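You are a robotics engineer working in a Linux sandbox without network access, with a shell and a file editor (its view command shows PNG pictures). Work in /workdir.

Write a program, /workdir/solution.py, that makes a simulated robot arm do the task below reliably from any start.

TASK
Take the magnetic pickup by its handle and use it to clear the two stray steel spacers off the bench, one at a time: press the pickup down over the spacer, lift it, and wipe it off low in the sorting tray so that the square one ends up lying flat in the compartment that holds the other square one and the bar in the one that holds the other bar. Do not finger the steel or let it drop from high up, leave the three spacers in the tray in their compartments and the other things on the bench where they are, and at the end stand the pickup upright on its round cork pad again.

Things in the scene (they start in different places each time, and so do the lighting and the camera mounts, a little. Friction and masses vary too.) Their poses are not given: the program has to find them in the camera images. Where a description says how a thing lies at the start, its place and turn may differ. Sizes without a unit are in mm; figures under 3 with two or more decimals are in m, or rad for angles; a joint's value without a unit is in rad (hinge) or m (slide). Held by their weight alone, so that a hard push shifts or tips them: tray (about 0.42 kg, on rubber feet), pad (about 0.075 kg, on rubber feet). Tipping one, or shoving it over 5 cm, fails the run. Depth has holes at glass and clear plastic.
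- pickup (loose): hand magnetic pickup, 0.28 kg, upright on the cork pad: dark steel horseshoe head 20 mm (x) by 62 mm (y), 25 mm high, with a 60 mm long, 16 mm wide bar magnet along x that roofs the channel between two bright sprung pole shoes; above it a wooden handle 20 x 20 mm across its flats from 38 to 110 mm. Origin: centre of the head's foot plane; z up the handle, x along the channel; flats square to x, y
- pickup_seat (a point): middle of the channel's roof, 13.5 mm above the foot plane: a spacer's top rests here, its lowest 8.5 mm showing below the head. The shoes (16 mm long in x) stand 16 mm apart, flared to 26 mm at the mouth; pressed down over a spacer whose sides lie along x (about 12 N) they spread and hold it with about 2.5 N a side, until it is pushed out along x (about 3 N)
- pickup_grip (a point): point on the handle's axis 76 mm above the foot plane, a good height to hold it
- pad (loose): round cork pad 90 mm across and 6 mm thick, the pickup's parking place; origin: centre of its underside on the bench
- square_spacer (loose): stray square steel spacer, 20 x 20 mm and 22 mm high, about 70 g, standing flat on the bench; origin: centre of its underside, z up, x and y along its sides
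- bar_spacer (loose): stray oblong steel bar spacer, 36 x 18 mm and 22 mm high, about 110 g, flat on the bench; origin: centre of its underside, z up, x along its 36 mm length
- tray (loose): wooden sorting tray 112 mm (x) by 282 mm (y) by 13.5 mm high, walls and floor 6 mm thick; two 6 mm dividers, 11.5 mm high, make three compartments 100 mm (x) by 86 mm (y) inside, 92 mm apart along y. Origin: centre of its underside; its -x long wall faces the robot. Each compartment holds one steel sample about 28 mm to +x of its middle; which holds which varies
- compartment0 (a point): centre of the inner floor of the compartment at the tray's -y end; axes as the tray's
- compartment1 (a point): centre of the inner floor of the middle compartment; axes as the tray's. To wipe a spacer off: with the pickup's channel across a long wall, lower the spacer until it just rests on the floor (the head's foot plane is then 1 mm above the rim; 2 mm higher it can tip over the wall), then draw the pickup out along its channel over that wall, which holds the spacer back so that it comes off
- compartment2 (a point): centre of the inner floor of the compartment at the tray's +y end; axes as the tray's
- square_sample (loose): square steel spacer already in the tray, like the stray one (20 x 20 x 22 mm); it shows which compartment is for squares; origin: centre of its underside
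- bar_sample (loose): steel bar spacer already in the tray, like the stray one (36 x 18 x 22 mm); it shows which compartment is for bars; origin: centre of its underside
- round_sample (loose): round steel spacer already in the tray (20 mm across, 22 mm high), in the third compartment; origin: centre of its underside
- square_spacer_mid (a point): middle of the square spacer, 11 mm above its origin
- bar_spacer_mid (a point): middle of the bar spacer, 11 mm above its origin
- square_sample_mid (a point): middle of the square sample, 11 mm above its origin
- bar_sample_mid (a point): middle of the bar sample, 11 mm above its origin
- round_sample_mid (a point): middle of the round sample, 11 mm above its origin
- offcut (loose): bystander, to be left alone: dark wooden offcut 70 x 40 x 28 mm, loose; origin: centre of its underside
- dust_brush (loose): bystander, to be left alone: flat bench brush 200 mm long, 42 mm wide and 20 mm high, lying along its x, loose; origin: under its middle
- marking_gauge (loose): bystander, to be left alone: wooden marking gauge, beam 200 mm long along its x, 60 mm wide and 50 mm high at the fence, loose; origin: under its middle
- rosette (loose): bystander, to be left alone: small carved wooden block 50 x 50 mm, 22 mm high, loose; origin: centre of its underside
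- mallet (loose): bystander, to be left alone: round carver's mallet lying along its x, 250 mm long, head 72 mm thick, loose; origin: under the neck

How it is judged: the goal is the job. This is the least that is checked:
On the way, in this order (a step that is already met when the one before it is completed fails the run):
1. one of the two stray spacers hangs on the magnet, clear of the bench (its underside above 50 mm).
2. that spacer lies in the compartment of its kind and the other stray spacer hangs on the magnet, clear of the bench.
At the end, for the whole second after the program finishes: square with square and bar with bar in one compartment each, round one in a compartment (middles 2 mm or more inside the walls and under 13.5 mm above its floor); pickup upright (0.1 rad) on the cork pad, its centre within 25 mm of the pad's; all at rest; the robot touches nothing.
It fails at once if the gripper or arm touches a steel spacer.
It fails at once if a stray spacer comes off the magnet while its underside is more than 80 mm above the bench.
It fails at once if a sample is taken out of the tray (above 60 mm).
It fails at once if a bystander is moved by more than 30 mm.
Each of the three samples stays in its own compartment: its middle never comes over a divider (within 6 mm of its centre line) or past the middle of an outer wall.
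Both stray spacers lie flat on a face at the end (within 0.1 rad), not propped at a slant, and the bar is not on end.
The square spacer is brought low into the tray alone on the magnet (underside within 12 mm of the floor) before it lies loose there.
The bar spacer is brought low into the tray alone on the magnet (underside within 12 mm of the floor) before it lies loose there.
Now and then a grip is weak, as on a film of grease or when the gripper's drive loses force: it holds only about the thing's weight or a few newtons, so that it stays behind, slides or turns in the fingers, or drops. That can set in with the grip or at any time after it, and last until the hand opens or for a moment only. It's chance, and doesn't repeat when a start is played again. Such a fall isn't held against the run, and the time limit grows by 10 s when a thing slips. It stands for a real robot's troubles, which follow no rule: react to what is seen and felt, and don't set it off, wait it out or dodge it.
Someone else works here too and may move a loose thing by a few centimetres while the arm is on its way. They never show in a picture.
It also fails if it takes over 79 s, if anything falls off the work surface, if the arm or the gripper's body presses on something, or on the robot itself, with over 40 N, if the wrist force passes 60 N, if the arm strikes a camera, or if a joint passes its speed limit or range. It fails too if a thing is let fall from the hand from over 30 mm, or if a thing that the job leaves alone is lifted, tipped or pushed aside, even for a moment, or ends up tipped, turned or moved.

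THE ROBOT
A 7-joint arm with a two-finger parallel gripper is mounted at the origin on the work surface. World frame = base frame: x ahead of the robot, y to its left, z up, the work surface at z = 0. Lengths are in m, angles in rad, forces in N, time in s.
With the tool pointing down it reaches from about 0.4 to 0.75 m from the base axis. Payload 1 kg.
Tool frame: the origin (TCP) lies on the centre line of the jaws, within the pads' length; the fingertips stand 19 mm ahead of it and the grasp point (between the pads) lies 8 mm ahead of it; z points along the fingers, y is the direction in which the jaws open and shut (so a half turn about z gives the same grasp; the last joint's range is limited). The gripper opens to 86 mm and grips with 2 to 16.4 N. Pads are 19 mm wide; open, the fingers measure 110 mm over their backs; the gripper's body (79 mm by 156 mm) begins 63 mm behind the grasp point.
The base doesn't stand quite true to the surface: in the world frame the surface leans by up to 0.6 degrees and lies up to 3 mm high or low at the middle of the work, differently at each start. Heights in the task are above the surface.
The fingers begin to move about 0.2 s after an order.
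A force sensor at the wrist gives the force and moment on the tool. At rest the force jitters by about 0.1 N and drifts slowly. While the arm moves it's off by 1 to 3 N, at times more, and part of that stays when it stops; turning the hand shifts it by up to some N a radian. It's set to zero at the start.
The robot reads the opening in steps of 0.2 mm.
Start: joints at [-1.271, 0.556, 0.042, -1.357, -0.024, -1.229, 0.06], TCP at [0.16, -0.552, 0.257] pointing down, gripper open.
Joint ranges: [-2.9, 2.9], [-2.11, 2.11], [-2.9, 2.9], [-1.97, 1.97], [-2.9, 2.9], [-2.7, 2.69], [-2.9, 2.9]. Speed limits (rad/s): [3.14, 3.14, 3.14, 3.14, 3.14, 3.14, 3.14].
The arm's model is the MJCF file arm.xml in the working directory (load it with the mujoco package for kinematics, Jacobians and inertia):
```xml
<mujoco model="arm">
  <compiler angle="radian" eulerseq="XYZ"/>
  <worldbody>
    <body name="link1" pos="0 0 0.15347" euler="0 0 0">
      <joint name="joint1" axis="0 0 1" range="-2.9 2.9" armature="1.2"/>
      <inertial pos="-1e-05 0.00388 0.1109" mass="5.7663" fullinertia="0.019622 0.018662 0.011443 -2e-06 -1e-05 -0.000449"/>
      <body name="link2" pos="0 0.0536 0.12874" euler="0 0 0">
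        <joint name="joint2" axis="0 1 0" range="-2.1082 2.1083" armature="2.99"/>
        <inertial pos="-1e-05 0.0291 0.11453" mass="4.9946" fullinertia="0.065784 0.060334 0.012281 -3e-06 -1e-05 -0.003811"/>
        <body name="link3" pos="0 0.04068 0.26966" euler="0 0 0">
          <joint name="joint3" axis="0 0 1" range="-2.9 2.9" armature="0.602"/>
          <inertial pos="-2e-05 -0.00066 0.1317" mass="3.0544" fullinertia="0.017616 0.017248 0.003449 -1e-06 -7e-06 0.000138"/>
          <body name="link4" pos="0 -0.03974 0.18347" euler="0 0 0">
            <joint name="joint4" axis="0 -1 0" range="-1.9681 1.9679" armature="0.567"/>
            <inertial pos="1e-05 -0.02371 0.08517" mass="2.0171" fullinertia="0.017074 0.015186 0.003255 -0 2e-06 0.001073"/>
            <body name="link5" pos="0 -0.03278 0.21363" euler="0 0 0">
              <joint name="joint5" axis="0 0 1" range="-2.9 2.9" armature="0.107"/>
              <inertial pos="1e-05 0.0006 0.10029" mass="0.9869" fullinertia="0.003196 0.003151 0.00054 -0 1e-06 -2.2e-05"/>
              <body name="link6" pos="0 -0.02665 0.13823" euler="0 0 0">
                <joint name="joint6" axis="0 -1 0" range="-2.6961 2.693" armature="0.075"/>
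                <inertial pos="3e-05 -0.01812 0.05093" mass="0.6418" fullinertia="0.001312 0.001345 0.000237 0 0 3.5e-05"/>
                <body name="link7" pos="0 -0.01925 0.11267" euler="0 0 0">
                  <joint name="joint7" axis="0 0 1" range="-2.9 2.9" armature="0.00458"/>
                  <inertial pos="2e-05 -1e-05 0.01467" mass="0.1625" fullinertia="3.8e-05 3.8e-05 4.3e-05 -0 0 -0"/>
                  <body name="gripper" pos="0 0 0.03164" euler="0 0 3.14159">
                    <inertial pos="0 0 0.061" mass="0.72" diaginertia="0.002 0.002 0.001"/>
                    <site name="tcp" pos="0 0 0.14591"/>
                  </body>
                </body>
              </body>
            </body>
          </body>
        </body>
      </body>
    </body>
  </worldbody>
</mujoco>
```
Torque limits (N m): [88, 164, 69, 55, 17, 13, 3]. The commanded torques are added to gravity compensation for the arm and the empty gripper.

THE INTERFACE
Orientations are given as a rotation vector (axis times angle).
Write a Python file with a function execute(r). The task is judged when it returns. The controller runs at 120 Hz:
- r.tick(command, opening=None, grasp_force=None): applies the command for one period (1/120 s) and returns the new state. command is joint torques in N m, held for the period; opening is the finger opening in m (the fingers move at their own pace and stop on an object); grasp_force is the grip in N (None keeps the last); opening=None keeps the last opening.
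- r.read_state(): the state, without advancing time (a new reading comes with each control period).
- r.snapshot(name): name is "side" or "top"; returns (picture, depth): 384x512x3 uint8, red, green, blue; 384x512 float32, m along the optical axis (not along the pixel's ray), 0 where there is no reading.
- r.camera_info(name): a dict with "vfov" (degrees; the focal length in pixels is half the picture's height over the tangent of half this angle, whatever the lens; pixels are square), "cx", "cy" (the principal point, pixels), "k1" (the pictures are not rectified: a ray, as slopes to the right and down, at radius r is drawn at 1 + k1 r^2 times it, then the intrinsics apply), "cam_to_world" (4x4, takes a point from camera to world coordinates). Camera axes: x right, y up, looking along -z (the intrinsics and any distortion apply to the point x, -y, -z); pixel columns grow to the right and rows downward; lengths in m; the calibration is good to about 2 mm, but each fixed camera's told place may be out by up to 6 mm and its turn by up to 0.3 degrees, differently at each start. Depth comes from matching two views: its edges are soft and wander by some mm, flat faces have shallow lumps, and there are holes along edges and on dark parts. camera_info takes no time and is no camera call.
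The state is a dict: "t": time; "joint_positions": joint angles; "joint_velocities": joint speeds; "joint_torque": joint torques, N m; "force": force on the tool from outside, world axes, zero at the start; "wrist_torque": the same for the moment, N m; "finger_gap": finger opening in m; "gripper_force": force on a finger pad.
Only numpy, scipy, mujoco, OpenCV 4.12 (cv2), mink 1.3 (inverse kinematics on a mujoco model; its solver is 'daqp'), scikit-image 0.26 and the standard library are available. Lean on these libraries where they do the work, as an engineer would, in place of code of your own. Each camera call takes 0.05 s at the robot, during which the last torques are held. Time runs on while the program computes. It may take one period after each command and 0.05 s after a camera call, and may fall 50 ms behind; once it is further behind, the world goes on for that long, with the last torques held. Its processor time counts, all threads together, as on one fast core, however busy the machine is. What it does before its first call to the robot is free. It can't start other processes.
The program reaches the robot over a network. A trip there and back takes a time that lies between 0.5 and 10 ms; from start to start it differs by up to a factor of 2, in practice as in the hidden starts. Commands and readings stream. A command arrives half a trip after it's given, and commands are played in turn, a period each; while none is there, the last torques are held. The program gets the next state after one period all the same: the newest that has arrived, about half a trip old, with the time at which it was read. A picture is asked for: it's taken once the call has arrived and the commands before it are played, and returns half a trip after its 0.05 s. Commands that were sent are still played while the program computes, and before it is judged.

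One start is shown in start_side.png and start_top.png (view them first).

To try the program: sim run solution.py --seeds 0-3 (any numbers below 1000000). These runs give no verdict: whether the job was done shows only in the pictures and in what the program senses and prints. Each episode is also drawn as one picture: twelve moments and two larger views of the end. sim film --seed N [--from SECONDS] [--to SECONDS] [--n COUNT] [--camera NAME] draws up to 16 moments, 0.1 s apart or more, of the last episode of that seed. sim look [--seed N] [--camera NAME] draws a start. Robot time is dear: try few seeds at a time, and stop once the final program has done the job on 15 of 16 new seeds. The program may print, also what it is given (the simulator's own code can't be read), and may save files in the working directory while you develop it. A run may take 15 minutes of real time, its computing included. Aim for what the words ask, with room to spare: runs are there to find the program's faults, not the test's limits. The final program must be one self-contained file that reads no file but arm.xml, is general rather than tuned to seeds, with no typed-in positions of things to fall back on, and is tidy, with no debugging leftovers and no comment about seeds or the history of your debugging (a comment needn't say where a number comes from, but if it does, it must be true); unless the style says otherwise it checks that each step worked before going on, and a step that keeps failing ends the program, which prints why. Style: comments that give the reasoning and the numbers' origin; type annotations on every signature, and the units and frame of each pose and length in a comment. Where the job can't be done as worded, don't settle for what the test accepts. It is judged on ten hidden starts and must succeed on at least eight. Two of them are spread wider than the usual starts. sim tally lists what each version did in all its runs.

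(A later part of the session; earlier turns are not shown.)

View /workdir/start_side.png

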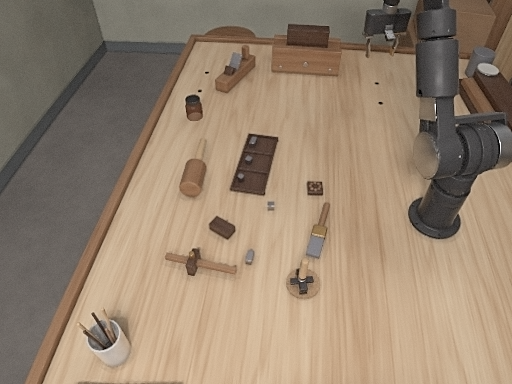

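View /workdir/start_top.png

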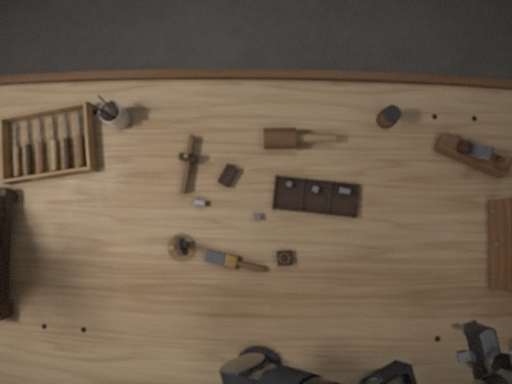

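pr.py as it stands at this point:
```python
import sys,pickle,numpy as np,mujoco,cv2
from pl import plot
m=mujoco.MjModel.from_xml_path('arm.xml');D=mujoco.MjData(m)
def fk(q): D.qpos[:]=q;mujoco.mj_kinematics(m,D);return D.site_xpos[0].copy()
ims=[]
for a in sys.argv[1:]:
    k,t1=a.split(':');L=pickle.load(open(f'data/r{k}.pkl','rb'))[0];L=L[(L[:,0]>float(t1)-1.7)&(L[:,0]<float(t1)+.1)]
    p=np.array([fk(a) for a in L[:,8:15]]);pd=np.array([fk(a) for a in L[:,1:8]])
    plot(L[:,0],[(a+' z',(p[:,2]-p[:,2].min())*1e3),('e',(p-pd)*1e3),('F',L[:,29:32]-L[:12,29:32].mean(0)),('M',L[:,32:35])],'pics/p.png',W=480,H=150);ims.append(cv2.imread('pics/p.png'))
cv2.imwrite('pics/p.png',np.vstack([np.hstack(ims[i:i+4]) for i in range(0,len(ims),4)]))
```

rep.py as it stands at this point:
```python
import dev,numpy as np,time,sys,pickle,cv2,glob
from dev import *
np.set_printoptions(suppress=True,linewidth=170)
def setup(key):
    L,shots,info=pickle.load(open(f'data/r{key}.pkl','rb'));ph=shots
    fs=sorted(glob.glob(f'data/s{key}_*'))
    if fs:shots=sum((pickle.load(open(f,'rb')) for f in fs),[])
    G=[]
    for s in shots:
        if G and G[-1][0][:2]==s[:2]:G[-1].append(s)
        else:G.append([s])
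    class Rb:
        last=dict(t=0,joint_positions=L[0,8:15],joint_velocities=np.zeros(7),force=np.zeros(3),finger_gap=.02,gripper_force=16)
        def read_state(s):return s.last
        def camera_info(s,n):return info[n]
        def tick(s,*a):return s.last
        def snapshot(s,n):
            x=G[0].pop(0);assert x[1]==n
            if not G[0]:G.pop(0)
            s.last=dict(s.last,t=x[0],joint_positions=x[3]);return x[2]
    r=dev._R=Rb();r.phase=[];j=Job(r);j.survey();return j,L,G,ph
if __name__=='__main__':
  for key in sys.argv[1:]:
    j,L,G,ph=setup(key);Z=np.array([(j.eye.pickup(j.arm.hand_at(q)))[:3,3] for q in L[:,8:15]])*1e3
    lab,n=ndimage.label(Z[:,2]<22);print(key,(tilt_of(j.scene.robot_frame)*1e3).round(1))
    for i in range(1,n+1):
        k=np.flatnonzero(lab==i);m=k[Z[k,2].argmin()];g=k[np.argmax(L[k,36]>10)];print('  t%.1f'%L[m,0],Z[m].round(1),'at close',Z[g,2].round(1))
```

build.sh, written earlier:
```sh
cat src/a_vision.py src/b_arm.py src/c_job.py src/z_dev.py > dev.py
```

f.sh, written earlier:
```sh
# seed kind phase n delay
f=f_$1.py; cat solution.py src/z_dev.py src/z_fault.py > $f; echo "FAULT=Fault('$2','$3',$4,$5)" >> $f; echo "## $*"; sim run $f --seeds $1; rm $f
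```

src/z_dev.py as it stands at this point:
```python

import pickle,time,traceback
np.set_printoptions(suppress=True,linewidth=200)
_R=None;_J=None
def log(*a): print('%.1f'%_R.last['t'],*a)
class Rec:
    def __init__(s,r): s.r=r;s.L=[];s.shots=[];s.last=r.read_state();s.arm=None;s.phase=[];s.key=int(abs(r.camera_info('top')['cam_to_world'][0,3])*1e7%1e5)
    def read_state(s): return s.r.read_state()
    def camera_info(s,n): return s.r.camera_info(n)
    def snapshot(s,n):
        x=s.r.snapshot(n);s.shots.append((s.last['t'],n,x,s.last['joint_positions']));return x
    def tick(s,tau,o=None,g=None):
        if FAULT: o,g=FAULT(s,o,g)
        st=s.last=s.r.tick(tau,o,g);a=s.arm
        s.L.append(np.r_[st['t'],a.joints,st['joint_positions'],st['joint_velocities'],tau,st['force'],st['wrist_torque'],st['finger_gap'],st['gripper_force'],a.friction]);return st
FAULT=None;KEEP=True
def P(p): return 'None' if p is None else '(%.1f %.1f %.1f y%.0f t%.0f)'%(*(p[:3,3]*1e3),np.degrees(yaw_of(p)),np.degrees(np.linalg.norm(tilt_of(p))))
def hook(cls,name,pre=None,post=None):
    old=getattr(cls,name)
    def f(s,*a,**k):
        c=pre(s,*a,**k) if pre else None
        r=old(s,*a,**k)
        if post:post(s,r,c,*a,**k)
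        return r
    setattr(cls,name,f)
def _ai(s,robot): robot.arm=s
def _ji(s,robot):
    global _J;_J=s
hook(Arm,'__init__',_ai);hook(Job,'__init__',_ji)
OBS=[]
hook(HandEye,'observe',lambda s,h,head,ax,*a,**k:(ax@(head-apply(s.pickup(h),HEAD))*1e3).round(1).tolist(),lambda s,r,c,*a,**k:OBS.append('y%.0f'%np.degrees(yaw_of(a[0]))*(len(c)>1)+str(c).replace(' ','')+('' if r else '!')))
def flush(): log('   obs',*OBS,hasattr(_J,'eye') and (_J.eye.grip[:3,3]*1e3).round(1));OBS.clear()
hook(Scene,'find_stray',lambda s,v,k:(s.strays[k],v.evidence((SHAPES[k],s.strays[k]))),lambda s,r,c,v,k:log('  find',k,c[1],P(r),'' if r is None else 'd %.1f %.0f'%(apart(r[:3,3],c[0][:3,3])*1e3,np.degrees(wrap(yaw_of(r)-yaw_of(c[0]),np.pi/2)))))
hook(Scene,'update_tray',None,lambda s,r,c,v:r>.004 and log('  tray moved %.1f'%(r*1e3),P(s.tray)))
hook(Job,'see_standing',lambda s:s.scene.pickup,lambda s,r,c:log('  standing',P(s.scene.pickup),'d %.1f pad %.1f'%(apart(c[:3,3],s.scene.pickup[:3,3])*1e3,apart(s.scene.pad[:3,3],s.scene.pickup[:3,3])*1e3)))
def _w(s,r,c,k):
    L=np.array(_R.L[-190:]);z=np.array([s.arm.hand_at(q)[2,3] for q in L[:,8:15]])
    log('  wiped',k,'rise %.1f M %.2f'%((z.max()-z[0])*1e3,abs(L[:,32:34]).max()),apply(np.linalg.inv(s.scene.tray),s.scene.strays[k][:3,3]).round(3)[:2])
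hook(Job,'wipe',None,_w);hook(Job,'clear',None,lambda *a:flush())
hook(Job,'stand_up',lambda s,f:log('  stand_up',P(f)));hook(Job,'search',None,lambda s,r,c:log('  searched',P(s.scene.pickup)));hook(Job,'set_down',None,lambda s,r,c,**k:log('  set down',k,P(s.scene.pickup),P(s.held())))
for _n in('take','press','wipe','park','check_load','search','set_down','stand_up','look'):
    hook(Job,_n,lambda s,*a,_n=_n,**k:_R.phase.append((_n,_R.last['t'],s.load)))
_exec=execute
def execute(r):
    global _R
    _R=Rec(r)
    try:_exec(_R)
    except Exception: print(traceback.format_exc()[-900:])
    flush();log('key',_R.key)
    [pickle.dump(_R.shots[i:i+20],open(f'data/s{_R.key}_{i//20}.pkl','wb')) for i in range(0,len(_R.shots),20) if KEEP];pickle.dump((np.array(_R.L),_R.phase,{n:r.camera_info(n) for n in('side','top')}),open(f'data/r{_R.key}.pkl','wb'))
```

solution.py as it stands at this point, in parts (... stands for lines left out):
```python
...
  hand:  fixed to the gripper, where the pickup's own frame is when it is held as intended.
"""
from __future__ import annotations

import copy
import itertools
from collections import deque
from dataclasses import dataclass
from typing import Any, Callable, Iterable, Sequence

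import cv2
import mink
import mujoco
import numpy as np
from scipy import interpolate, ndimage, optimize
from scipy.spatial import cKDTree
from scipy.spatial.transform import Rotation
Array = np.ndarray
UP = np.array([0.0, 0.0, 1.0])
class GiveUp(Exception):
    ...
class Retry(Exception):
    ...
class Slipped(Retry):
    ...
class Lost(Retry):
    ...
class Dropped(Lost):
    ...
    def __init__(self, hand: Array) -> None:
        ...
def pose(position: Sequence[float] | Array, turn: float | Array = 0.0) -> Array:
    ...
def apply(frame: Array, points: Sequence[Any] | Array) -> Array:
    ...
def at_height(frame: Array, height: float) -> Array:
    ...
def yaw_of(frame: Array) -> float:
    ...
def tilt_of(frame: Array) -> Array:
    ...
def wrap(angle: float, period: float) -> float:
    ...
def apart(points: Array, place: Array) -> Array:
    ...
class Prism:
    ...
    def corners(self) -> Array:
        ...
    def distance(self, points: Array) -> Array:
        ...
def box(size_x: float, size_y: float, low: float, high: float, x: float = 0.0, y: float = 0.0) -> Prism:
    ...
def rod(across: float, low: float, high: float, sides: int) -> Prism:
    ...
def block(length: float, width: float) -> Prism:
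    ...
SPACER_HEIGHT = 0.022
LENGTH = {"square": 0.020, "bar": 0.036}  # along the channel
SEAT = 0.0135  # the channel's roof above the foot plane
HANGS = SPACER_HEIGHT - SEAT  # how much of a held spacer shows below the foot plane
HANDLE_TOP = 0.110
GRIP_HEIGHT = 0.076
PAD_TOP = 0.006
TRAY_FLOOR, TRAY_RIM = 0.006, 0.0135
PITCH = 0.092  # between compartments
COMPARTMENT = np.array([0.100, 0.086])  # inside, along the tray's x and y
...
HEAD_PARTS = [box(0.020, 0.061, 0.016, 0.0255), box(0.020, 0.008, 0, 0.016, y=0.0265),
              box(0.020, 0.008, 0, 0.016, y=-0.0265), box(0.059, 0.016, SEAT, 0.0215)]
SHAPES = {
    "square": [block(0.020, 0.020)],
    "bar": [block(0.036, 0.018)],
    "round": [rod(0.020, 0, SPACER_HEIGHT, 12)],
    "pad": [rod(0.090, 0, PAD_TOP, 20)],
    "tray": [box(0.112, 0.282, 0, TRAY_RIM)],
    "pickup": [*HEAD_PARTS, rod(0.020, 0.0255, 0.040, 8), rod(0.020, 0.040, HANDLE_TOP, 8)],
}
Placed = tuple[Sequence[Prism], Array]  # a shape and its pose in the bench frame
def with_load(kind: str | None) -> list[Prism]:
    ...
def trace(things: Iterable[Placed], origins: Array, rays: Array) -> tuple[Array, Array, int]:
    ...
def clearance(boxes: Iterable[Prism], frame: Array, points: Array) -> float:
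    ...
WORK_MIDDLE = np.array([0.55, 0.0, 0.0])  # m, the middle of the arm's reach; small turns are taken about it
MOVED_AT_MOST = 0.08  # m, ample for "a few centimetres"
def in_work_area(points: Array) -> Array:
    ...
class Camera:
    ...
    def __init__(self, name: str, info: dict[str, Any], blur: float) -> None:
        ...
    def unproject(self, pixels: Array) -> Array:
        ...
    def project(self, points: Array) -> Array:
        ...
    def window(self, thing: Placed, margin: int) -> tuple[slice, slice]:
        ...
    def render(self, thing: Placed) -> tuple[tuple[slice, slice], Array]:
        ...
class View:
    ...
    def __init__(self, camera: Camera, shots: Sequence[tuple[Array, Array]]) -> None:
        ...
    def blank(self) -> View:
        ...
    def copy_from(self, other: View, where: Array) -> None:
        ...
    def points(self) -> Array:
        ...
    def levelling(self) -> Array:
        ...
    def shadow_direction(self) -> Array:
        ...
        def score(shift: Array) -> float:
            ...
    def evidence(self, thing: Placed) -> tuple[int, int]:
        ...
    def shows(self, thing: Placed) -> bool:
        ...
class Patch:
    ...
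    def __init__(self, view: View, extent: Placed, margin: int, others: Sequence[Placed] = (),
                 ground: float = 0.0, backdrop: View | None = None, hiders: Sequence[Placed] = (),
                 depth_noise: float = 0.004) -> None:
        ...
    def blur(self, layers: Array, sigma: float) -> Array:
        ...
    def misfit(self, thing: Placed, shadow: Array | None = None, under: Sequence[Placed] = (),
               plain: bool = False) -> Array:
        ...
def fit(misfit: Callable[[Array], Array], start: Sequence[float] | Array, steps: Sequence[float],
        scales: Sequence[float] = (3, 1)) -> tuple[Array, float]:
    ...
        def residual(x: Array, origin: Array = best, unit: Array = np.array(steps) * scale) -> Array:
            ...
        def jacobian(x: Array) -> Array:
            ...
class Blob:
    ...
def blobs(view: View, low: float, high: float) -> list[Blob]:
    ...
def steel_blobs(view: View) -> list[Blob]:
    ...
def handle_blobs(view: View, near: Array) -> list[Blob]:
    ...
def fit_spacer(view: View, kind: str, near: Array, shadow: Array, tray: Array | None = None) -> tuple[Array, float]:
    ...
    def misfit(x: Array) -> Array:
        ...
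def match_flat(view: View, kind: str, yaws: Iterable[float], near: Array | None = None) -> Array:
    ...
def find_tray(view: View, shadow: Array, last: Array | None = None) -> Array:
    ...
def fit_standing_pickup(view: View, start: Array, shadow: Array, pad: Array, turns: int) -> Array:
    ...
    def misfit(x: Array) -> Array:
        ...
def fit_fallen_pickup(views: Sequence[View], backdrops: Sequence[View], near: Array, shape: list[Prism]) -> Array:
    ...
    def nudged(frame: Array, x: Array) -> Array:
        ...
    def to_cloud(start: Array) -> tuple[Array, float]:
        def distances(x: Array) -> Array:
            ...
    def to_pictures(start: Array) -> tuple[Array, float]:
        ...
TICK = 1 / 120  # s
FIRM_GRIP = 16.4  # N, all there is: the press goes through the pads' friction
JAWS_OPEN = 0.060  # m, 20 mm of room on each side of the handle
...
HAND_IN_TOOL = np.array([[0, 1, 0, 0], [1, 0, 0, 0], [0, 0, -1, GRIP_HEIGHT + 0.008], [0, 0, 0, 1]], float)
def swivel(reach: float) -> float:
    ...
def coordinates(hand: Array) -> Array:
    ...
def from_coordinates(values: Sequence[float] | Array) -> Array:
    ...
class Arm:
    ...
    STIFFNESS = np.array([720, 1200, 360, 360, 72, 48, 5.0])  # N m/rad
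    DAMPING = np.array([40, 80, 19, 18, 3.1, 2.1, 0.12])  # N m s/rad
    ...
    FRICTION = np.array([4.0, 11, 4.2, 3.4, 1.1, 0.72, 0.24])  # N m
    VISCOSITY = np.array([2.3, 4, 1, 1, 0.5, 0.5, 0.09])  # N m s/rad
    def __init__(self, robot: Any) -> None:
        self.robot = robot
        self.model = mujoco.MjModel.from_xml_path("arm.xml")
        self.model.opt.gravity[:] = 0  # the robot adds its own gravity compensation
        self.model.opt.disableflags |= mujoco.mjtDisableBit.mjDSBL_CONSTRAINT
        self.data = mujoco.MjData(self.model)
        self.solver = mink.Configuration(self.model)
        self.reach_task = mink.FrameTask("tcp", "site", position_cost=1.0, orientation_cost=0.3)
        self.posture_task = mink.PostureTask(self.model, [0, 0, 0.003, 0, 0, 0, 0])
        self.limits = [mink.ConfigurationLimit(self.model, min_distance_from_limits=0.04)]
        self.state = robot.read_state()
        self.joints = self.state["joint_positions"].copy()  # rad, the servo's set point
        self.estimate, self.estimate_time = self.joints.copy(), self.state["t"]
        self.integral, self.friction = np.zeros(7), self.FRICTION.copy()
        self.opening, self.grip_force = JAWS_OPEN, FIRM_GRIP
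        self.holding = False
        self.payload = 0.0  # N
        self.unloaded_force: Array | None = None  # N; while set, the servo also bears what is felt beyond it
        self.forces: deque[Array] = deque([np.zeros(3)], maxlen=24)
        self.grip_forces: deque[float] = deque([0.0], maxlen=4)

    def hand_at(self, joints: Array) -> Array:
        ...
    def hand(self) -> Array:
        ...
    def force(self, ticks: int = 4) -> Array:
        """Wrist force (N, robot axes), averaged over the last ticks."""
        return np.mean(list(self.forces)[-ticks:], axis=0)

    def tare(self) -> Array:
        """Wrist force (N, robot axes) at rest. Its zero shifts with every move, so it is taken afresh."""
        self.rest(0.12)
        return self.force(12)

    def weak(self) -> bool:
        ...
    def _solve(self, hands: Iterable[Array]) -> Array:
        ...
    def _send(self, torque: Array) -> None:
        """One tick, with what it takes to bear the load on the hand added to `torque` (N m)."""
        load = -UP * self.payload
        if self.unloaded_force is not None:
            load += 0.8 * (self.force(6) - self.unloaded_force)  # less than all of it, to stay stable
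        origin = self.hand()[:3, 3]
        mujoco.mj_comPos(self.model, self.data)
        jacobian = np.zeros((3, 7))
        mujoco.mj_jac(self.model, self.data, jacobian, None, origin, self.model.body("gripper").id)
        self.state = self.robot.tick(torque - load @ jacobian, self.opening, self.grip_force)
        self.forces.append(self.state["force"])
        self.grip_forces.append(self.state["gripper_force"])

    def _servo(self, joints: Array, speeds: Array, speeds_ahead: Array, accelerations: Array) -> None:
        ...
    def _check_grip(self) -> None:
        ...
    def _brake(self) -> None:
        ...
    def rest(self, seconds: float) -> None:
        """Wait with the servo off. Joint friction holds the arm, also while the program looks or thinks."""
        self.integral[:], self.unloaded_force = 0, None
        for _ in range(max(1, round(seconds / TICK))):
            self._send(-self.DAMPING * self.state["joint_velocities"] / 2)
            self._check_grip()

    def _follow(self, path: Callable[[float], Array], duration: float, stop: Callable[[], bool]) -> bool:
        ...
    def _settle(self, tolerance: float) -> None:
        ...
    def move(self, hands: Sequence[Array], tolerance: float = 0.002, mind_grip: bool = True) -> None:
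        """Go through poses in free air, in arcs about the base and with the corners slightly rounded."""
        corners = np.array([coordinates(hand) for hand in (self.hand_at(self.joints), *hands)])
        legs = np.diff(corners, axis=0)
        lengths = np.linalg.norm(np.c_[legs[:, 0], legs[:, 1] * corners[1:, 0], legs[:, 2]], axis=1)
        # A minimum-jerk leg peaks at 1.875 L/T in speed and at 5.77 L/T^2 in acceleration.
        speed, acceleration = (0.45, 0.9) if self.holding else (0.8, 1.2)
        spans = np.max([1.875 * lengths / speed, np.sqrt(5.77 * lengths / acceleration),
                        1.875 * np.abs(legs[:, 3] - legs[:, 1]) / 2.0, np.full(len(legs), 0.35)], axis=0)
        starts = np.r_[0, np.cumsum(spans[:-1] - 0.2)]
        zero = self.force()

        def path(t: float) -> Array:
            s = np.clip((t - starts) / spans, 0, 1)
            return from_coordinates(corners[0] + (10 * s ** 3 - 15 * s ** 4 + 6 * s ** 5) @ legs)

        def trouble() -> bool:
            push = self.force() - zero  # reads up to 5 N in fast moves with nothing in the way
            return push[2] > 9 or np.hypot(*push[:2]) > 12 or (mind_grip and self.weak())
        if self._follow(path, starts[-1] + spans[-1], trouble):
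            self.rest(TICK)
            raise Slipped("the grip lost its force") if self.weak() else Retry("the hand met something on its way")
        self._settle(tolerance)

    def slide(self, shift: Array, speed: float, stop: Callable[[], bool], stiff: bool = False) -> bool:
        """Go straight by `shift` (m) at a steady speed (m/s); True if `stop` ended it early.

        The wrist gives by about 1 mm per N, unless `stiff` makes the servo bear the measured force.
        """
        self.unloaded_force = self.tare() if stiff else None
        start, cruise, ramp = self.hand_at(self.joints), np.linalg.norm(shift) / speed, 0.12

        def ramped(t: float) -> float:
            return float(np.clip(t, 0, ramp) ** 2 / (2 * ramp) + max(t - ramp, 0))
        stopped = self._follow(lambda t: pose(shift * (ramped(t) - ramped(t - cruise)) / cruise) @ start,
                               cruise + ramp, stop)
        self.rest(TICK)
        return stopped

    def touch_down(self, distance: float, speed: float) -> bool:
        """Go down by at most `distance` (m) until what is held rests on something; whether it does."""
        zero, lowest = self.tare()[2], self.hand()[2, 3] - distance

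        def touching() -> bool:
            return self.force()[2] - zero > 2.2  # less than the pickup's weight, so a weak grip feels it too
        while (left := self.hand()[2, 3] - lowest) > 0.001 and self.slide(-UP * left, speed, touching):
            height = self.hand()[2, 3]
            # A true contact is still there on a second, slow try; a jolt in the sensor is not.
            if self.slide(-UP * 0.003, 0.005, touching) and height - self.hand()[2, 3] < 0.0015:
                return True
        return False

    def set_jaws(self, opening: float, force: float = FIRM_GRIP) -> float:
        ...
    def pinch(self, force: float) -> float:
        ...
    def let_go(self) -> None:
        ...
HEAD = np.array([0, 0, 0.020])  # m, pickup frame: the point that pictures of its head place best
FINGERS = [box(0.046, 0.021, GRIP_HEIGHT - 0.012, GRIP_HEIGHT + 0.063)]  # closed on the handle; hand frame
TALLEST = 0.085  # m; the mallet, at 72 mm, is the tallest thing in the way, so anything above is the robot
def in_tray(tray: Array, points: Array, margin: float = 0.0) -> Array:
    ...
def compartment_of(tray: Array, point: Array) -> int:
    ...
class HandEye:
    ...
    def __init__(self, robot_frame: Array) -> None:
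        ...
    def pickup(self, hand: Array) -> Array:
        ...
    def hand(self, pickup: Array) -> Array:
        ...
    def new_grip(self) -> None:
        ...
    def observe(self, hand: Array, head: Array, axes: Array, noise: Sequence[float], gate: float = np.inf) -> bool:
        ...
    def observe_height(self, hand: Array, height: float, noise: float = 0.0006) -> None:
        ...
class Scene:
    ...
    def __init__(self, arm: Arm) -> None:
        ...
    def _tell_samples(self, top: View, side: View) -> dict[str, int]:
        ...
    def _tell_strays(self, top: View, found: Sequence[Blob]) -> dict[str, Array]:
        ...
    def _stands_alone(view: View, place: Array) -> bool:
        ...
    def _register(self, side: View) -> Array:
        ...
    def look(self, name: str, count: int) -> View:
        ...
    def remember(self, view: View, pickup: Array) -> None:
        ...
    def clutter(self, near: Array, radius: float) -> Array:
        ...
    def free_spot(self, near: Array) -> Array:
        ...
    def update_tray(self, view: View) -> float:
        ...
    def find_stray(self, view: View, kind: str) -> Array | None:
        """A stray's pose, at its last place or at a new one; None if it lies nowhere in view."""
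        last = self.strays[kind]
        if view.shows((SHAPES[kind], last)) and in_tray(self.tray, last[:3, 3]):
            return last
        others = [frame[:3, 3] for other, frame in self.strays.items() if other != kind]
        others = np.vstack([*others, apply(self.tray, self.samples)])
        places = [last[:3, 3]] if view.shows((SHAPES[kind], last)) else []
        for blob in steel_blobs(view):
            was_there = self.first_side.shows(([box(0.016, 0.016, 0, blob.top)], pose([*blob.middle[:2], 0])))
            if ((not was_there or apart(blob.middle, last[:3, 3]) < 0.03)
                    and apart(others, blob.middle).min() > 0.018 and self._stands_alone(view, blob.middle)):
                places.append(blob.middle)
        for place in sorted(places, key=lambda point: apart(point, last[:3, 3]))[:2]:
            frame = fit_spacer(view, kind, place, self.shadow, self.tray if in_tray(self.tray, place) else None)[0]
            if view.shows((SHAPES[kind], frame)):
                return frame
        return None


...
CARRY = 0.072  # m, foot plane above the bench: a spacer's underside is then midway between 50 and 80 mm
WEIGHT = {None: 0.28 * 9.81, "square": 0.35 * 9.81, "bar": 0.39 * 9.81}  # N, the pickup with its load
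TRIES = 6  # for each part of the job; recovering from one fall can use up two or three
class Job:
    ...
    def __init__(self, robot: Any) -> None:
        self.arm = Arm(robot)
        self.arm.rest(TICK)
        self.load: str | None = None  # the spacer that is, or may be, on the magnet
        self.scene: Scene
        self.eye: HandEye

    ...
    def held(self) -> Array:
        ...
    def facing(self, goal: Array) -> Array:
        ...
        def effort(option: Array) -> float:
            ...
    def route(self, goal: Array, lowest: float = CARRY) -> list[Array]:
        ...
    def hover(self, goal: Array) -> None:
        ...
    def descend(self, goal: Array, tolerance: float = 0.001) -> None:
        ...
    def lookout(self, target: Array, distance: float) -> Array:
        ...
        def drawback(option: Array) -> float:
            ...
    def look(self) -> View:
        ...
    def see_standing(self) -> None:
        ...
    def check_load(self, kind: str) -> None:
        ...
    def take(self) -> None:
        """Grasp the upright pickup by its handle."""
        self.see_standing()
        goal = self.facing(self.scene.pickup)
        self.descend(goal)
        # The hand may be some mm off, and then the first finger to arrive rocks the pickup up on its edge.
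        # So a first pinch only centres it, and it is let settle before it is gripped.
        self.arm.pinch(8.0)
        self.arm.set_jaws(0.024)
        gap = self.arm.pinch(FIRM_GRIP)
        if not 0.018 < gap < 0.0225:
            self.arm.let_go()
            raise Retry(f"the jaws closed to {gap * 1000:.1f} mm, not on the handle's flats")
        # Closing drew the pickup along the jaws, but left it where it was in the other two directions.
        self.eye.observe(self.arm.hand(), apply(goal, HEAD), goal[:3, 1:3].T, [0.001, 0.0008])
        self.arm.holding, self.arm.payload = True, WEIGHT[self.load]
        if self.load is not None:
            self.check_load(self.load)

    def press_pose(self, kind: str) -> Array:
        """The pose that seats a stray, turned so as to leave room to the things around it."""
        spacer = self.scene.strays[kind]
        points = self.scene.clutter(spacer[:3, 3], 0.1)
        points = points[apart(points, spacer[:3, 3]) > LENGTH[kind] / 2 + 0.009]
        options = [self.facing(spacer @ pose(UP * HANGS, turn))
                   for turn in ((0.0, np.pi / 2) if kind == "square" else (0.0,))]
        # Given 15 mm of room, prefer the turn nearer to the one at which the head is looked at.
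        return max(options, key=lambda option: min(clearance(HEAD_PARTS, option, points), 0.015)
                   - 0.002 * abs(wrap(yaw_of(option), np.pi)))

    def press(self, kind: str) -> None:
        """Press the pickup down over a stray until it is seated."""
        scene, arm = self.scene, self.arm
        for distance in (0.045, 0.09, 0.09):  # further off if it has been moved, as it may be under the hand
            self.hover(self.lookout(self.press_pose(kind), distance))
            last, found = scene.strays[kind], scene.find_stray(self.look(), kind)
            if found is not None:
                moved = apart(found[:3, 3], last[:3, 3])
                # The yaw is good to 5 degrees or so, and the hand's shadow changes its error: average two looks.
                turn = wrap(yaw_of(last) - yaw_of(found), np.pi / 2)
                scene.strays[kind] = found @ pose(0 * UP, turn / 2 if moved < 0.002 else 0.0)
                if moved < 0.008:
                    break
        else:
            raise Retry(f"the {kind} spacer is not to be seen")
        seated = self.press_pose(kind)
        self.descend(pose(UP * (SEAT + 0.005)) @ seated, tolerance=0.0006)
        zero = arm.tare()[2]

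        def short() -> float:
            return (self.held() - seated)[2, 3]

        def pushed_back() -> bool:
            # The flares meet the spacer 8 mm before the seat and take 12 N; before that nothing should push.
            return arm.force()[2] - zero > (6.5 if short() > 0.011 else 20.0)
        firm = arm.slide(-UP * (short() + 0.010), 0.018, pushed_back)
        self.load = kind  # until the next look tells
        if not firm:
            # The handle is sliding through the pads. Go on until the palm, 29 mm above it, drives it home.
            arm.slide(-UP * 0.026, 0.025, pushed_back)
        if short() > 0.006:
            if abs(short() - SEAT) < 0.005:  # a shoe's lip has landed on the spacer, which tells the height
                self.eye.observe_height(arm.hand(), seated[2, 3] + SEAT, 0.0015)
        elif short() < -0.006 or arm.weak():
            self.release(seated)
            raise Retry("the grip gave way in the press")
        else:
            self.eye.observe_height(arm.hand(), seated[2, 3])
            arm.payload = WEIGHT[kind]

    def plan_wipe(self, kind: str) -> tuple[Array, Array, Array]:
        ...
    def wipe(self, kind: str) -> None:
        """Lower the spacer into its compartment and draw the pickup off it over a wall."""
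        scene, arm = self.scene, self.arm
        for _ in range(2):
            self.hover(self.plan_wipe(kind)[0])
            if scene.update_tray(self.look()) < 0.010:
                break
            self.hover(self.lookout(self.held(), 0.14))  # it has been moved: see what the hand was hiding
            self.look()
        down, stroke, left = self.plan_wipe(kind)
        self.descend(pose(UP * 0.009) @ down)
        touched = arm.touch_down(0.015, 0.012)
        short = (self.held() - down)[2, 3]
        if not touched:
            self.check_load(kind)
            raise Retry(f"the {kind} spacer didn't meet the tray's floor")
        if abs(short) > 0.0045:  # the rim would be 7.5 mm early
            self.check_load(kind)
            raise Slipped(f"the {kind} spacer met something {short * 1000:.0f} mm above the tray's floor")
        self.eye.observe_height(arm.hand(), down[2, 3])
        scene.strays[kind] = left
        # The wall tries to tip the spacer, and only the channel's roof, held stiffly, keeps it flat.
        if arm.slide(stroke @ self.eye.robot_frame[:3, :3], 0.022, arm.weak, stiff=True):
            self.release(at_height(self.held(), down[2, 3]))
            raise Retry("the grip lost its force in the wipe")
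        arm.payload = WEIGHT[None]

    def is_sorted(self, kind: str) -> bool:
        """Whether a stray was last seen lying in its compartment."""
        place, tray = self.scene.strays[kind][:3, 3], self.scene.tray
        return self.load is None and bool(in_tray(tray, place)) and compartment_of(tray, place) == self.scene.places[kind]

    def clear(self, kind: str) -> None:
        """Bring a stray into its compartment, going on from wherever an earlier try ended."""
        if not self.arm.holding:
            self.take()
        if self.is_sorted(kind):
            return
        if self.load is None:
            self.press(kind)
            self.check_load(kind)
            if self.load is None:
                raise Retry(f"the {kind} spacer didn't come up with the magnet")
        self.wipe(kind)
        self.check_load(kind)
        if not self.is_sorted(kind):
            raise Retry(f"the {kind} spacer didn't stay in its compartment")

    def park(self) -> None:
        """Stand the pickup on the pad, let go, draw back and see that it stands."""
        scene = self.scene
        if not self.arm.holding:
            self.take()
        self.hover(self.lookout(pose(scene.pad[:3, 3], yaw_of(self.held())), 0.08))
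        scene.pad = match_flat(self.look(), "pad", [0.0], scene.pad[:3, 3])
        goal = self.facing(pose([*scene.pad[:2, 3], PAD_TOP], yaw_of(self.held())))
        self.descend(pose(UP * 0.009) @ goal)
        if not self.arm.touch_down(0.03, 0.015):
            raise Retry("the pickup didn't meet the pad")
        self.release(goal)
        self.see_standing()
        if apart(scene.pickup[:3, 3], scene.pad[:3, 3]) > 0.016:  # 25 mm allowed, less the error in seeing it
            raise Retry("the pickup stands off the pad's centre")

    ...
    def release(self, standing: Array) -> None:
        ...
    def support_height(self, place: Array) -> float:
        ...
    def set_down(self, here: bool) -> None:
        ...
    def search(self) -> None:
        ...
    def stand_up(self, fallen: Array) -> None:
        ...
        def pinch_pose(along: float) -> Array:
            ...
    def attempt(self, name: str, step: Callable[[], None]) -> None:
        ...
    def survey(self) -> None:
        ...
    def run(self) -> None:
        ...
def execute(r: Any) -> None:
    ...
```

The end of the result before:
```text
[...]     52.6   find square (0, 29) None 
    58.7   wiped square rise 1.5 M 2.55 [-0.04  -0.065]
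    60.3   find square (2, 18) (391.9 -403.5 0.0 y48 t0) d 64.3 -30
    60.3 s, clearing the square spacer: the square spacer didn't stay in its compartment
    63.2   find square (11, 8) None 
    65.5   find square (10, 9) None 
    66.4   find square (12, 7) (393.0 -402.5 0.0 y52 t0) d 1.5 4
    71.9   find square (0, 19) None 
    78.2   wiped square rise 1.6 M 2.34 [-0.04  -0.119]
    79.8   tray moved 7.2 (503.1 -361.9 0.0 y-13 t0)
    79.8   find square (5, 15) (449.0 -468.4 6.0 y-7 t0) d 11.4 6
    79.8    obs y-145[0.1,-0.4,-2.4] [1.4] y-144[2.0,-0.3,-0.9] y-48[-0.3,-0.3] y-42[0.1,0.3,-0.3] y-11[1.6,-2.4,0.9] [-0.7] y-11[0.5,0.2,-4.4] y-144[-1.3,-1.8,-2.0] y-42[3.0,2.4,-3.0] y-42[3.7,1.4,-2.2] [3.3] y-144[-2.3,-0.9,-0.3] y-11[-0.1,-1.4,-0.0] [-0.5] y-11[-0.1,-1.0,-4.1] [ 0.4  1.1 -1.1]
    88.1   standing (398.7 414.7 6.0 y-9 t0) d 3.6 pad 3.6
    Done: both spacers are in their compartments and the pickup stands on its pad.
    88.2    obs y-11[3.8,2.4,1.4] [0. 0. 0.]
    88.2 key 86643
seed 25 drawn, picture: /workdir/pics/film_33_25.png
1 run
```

```bash
cd /workdir; python pr.py 86643:58.7 86643:78.2 59462:34.6 43636:21.2; sim film --seed 25 --from 57.2 --to 59.2 --n 16
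```

View /workdir/pics/p.png

```text
picture: /workdir/pics/part_0_25.png
```

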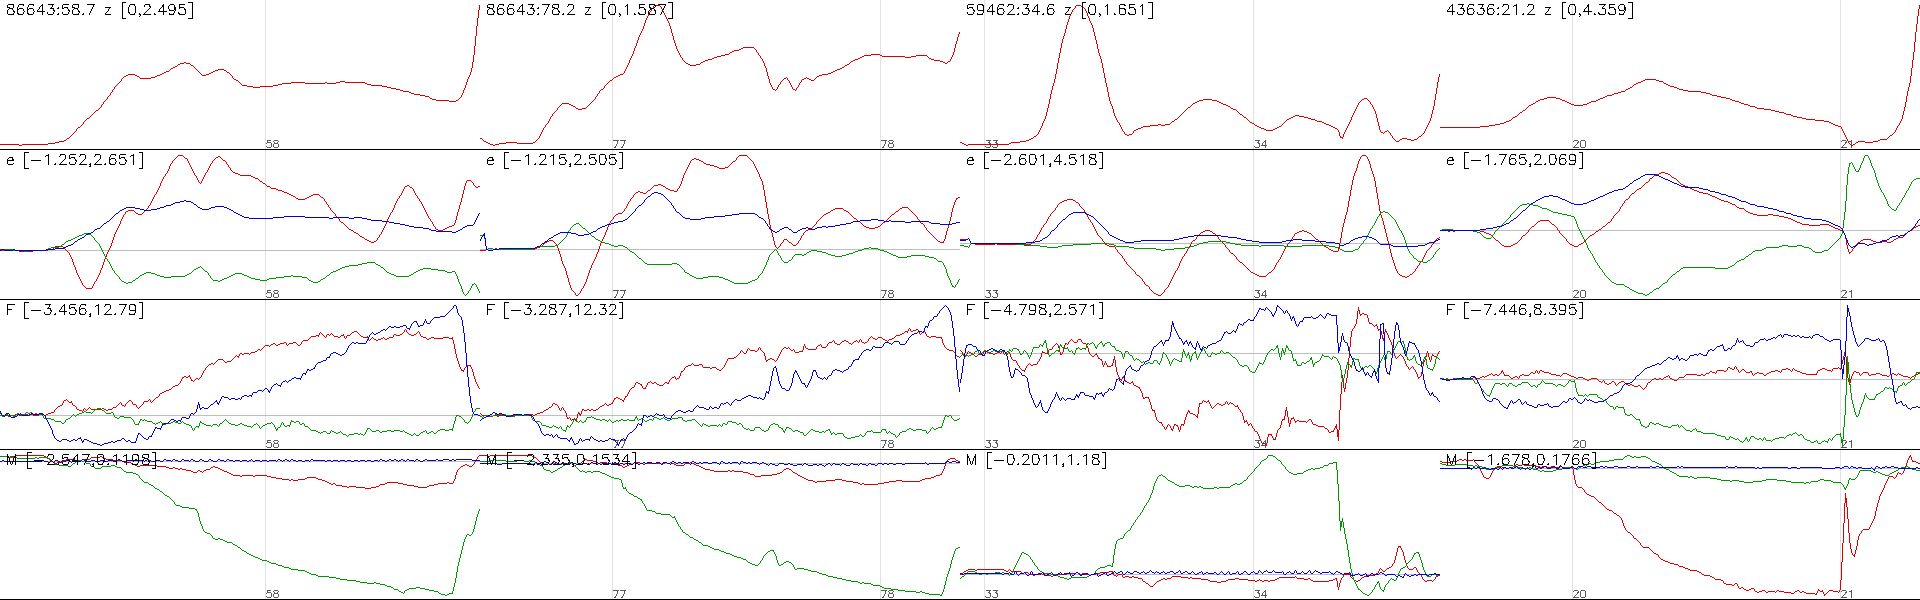

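```bash
cd /workdir; cat > t6.py <<'E'
from rep import *
import traceback
j,L,G,ph=setup('43636')
g=[g for g in G if g[0][1]=='side' and 14<g[0][0]<14.7][0];v=View(j.scene.cameras['side'],[x[2] for x in g]);s=j.scene
print([(b.middle.round(3),round(b.length,3),round(b.top,3),round(b.warmth,2),v.evidence(([rod(0.056, 0, 0.020, 8)], pose([*b.middle[:2], 0])))) for b in steel_blobs(v)],P(j.eye.pickup(j.arm.hand_at(g[0][3]))))
try:s.find_stray(v,'square')
except Exception:print(traceback.format_exc()[-400:])
E
python t6.py
python - <<'E'
s=open('solution.py').read()
def rep(a,b):
    global s
    assert s.count(a)==1,(s.count(a),a);s=s.replace(a,b)
rep('''        self.unloaded_force: Array | None = None  # N; while set, the servo also bears what is felt beyond it
''','''        self.zero = np.zeros(3)  # N, what the force sensor read when last in free air
        self.stiff = False  # whether the servo bears the measured force as well as the payload
''')
rep('''        """Wrist force (N, robot axes), averaged over the last ticks."""
        return np.mean(list(self.forces)[-ticks:], axis=0)

    def tare(self) -> Array:
        """Wrist force (N, robot axes) at rest. Its zero shifts with every move, so it is taken afresh."""
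        self.rest(0.12)
        return self.force(12)
''','''        """Wrist force (N, robot axes) beyond that at the last tare, averaged over the last ticks."""
        return np.mean(list(self.forces)[-ticks:], axis=0) - self.zero

    def tare(self) -> None:
        """Zero the force, at rest in free air. It shifts with every move, so do this before each contact."""
        self.rest(0.12)
        self.zero = self.zero + self.force(12)
''')
rep('''        if self.unloaded_force is not None:
            load += 0.8 * (self.force(6) - self.unloaded_force)  #''','''        if self.stiff:
            load += 0.8 * self.force(6)  #''')
rep("self.integral[:], self.unloaded_force = 0, None","self.integral[:], self.stiff = 0, False")
rep("self.unloaded_force = self.tare() if stiff else None","self.stiff = stiff")
rep("        zero = self.force()\n","        before = self.force()\n");rep("push = self.force() - zero ","push = self.force() - before ")
rep('''        zero, lowest = self.tare()[2], self.hand()[2, 3] - distance
''','''        self.tare()
        lowest = self.hand()[2, 3] - distance
''')
rep("self.force()[2] - zero > 2.2","self.force()[2] > 2.2")
rep("        zero = arm.tare()[2]\n","        arm.tare()\n");rep("arm.force()[2] - zero > (6.5","arm.force()[2] > (6.5")
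a=s.index("        # The wall tries to tip");b=s.index("    def is_sorted")
s=s[:a]+'''        stroke = stroke @ self.eye.robot_frame[:3, :3]
        way = stroke / np.linalg.norm(stroke)
        # The wall tries to tip the spacer, and only the channel's roof, held stiffly, keeps it flat.
        arm.slide(stroke, 0.022, arm.weak, stiff=True)
        if -arm.force(8) @ way > 3.5:  # it still drags more than the shoes' 3 N, so the head has lagged behind
            arm.slide(way * 0.010, 0.015, lambda: arm.weak() or -arm.force() @ way < 2.0, stiff=True)
        if arm.weak():
            self.release(at_height(self.held(), down[2, 3]))
            raise Retry("the grip lost its force in the wipe")
        arm.payload = WEIGHT[None]

'''+s[b:]
# an interrupted check is redone
rep('''        self.load: str | None = None  # the spacer that is, or may be, on the magnet
''','''        self.load: str | None = None  # the spacer that is, or may be, on the magnet
''')
rep('''        if self.load is not None:
            self.check_load(self.load)

    def press_pose''','''
    def press_pose''')
rep('''            self.take()
        if self.is_sorted(kind):''','''            self.take()
        if self.load is not None:
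            self.check_load(kind)
        if self.is_sorted(kind):''')
rep('''        if not touched:
            self.check_load(kind)
''','''        if not touched:
''')
rep('''            frame = fit_spacer(view, kind, place, self.shadow, self.tray if in_tray(self.tray, place) else None)[0]
            if view.shows((SHAPES[kind], frame)):
                return frame
''','''            with suppress(Retry):  # a spot too hidden to fit is the soft rim of something taller
                frame = fit_spacer(view, kind, place, self.shadow, self.tray if in_tray(self.tray, place) else None)[0]
                if view.shows((SHAPES[kind], frame)):
                    return frame
''')
rep("from dataclasses import","from contextlib import suppress\nfrom dataclasses import")
open('solution.py','w').write(s)
s=open('src/z_dev.py').read()
s=s.replace("L=np.array(_R.L[-190:]);","L=np.array(_R.L[_R.mark:]);").replace("hook(Job,'wipe',None,_w)","hook(Arm,'touch_down',None,lambda *a:setattr(_R,'mark',len(_R.L)));hook(Job,'wipe',None,_w)").replace("'rise %.1f M %.2f'%((z.max()-z[0])*1e3,abs(L[:,32:34]).max())","'rise %.1f M %.2f gap %.1f T %.1f'%((z.max()-z[0])*1e3,np.hypot(*L[:,32:34].T).max(),L[:,35].max()*1e3,len(L)/120)")
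open('src/z_dev.py','w').write(s)
E
sh build.sh; sim run dev.py --seeds 25,4 | grep -v drawn
```

```text
Two samples share a compartment; each spacer still goes to where its sample lies.
[(array([ 0.55 , -0.239,  0.022]), 0.024, 0.025, 0.57, (27, 94)), (array([ 0.395, -0.128,  0.019]), 0.021, 0.02, 0.87, (12, 23)), (array([0.671, 0.044, 0.019]), 0.029, 0.02, 0.6, (54, 148))] (447.7 175.7 71.5 y164 t0)
^^^^^^^^^^^^^^^^^^^^^^^^^^^^^^^^^^^^^^^^^^^^^^^^^^^^^^^^^^^^^^^^^^^^^^
  File "/workdir/dev.py", line 463, in fit_spacer
    patch = Patch(view, ([rod(0.040, 0, SPACER_HEIGHT, 8)], pose([*near[:2], ground])), 2,
                  ground=ground, depth_noise=0.008)
  File "/workdir/dev.py", line 361, in __init__
    raise Retry("the camera's view is blocked")
dev.Retry: the camera's view is blocked

seed 25: ran (50.42 s, 4.07 s of it while the program computed)
  peaks (forces smoothed over 0.04 s; joint_speed as a share of its limit): {'wrist_N': 16.74, 'joint_speed': 0.64}
  printed:
    5.0   standing (392.7 414.2 6.0 y35 t0) d 0.6 pad 7.7
    11.9   find bar (73, 2) (611.9 239.9 0.0 y139 t0) d 0.0 -1
    16.6   find bar (0, 75) None 
    19.1   tray moved 4.2 (506.6 -363.7 0.0 y-12 t0)
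    23.2   wiped bar rise 0.7 M 0.74 gap 20.0 T 1.9 [-0.032  0.092]
    24.7   find bar (44, 2) (493.7 -266.5 6.0 y169 t0) d 0.0 0
    24.7    obs y-145[-0.1,-0.1] y-25[-1.0,-1.0,-5.5] [0.8] y-25[0.6,0.0,-0.8] y-11[-2.3,0.1,-2.3] [0.8] y-11[-5.4,0.4,-0.4] [-0.1  4.5 -0.3]
    27.9   find square (27, 3) (448.9 -77.2 0.0 y35 t0) d 0.2 0
    32.2   find square (0, 28) None 
    39.1   wiped square rise 0.3 M 1.11 gap 20.0 T 1.6 [-0.04  -0.119]
    40.7   find square (17, 0) (443.7 -470.8 6.0 y168 t0) d 0.0 0
    40.7    obs y-145[-0.9,-0.3,-2.7] [1.3] y-145[1.2,0.1,-1.1] y-11[2.8,-2.1,0.4] [0.0] y-11[0.3,-1.7,0.2] [-0.7  3.2 -0.2]
    49.0   standing (398.8 417.2 6.0 y-12 t0) d 1.2 pad 1.2
    Done: both spacers are in their compartments and the pickup stands on its pad.
    49.1    obs y-11[0.2,2.7,1.3] [0. 0. 0.]
    49.1 key 86643
seed 4: ran (43.0 s, 4.06 s of it while the program computed)
  peaks (forces smoothed over 0.04 s; joint_speed as a share of its limit): {'wrist_N': 17.41, 'joint_speed': 0.64}
  printed:
    4.7   standing (428.5 255.2 6.0 y-1 t0) d 0.5 pad 6.2
    9.8   find bar (78, 2) (529.6 266.8 0.0 y65 t0) d 0.4 -4
    14.2   find bar (0, 80) None 
    16.3   tray moved 5.2 (526.9 -170.2 0.0 y3 t0)
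    20.2   wiped bar rise 1.3 M 0.97 gap 20.0 T 1.9 [-0.032  0.092]
    21.6   find bar (54, 0) (490.5 -79.2 6.0 y-177 t0) d 0.0 0
    21.6    obs y179[0.0,-0.4] y-134[-1.3,-0.7,-0.1] [0.3] y-134[-1.5,-0.5,-0.3] y-178[0.6,1.2,-0.1] [-0.9] y-178[-1.2,-0.2,0.0] [-0.1 -1.1 -0.6]
    23.8   find square (32, 3) (624.0 109.5 0.0 y31 t0) d 0.1 -1
    28.3   find square (0, 34) None 
    33.6   wiped square rise 1.4 M 1.75 gap 20.5 T 1.6 [-0.04  0.  ]
    35.1   find square (24, 0) (486.6 -171.3 6.0 y-177 t0) d 0.0 0
    35.1    obs y-148[-0.0,0.3,-0.8] [0.8] y-148[0.3,0.1,-1.3] y-177[-1.8,-0.2,0.2] [-0.3] y-177[1.0,0.8,0.7] [-0.2 -0.7 -0.5]
    41.5   standing (422.3 258.8 6.0 y-176 t0) d 1.4 pad 1.4
    Done: both spacers are in their compartments and the pickup stands on its pad.
    41.6    obs y-177[0.7,0.0,1.3] [0. 0. 0.]
    41.6 key 99527
2 run
```

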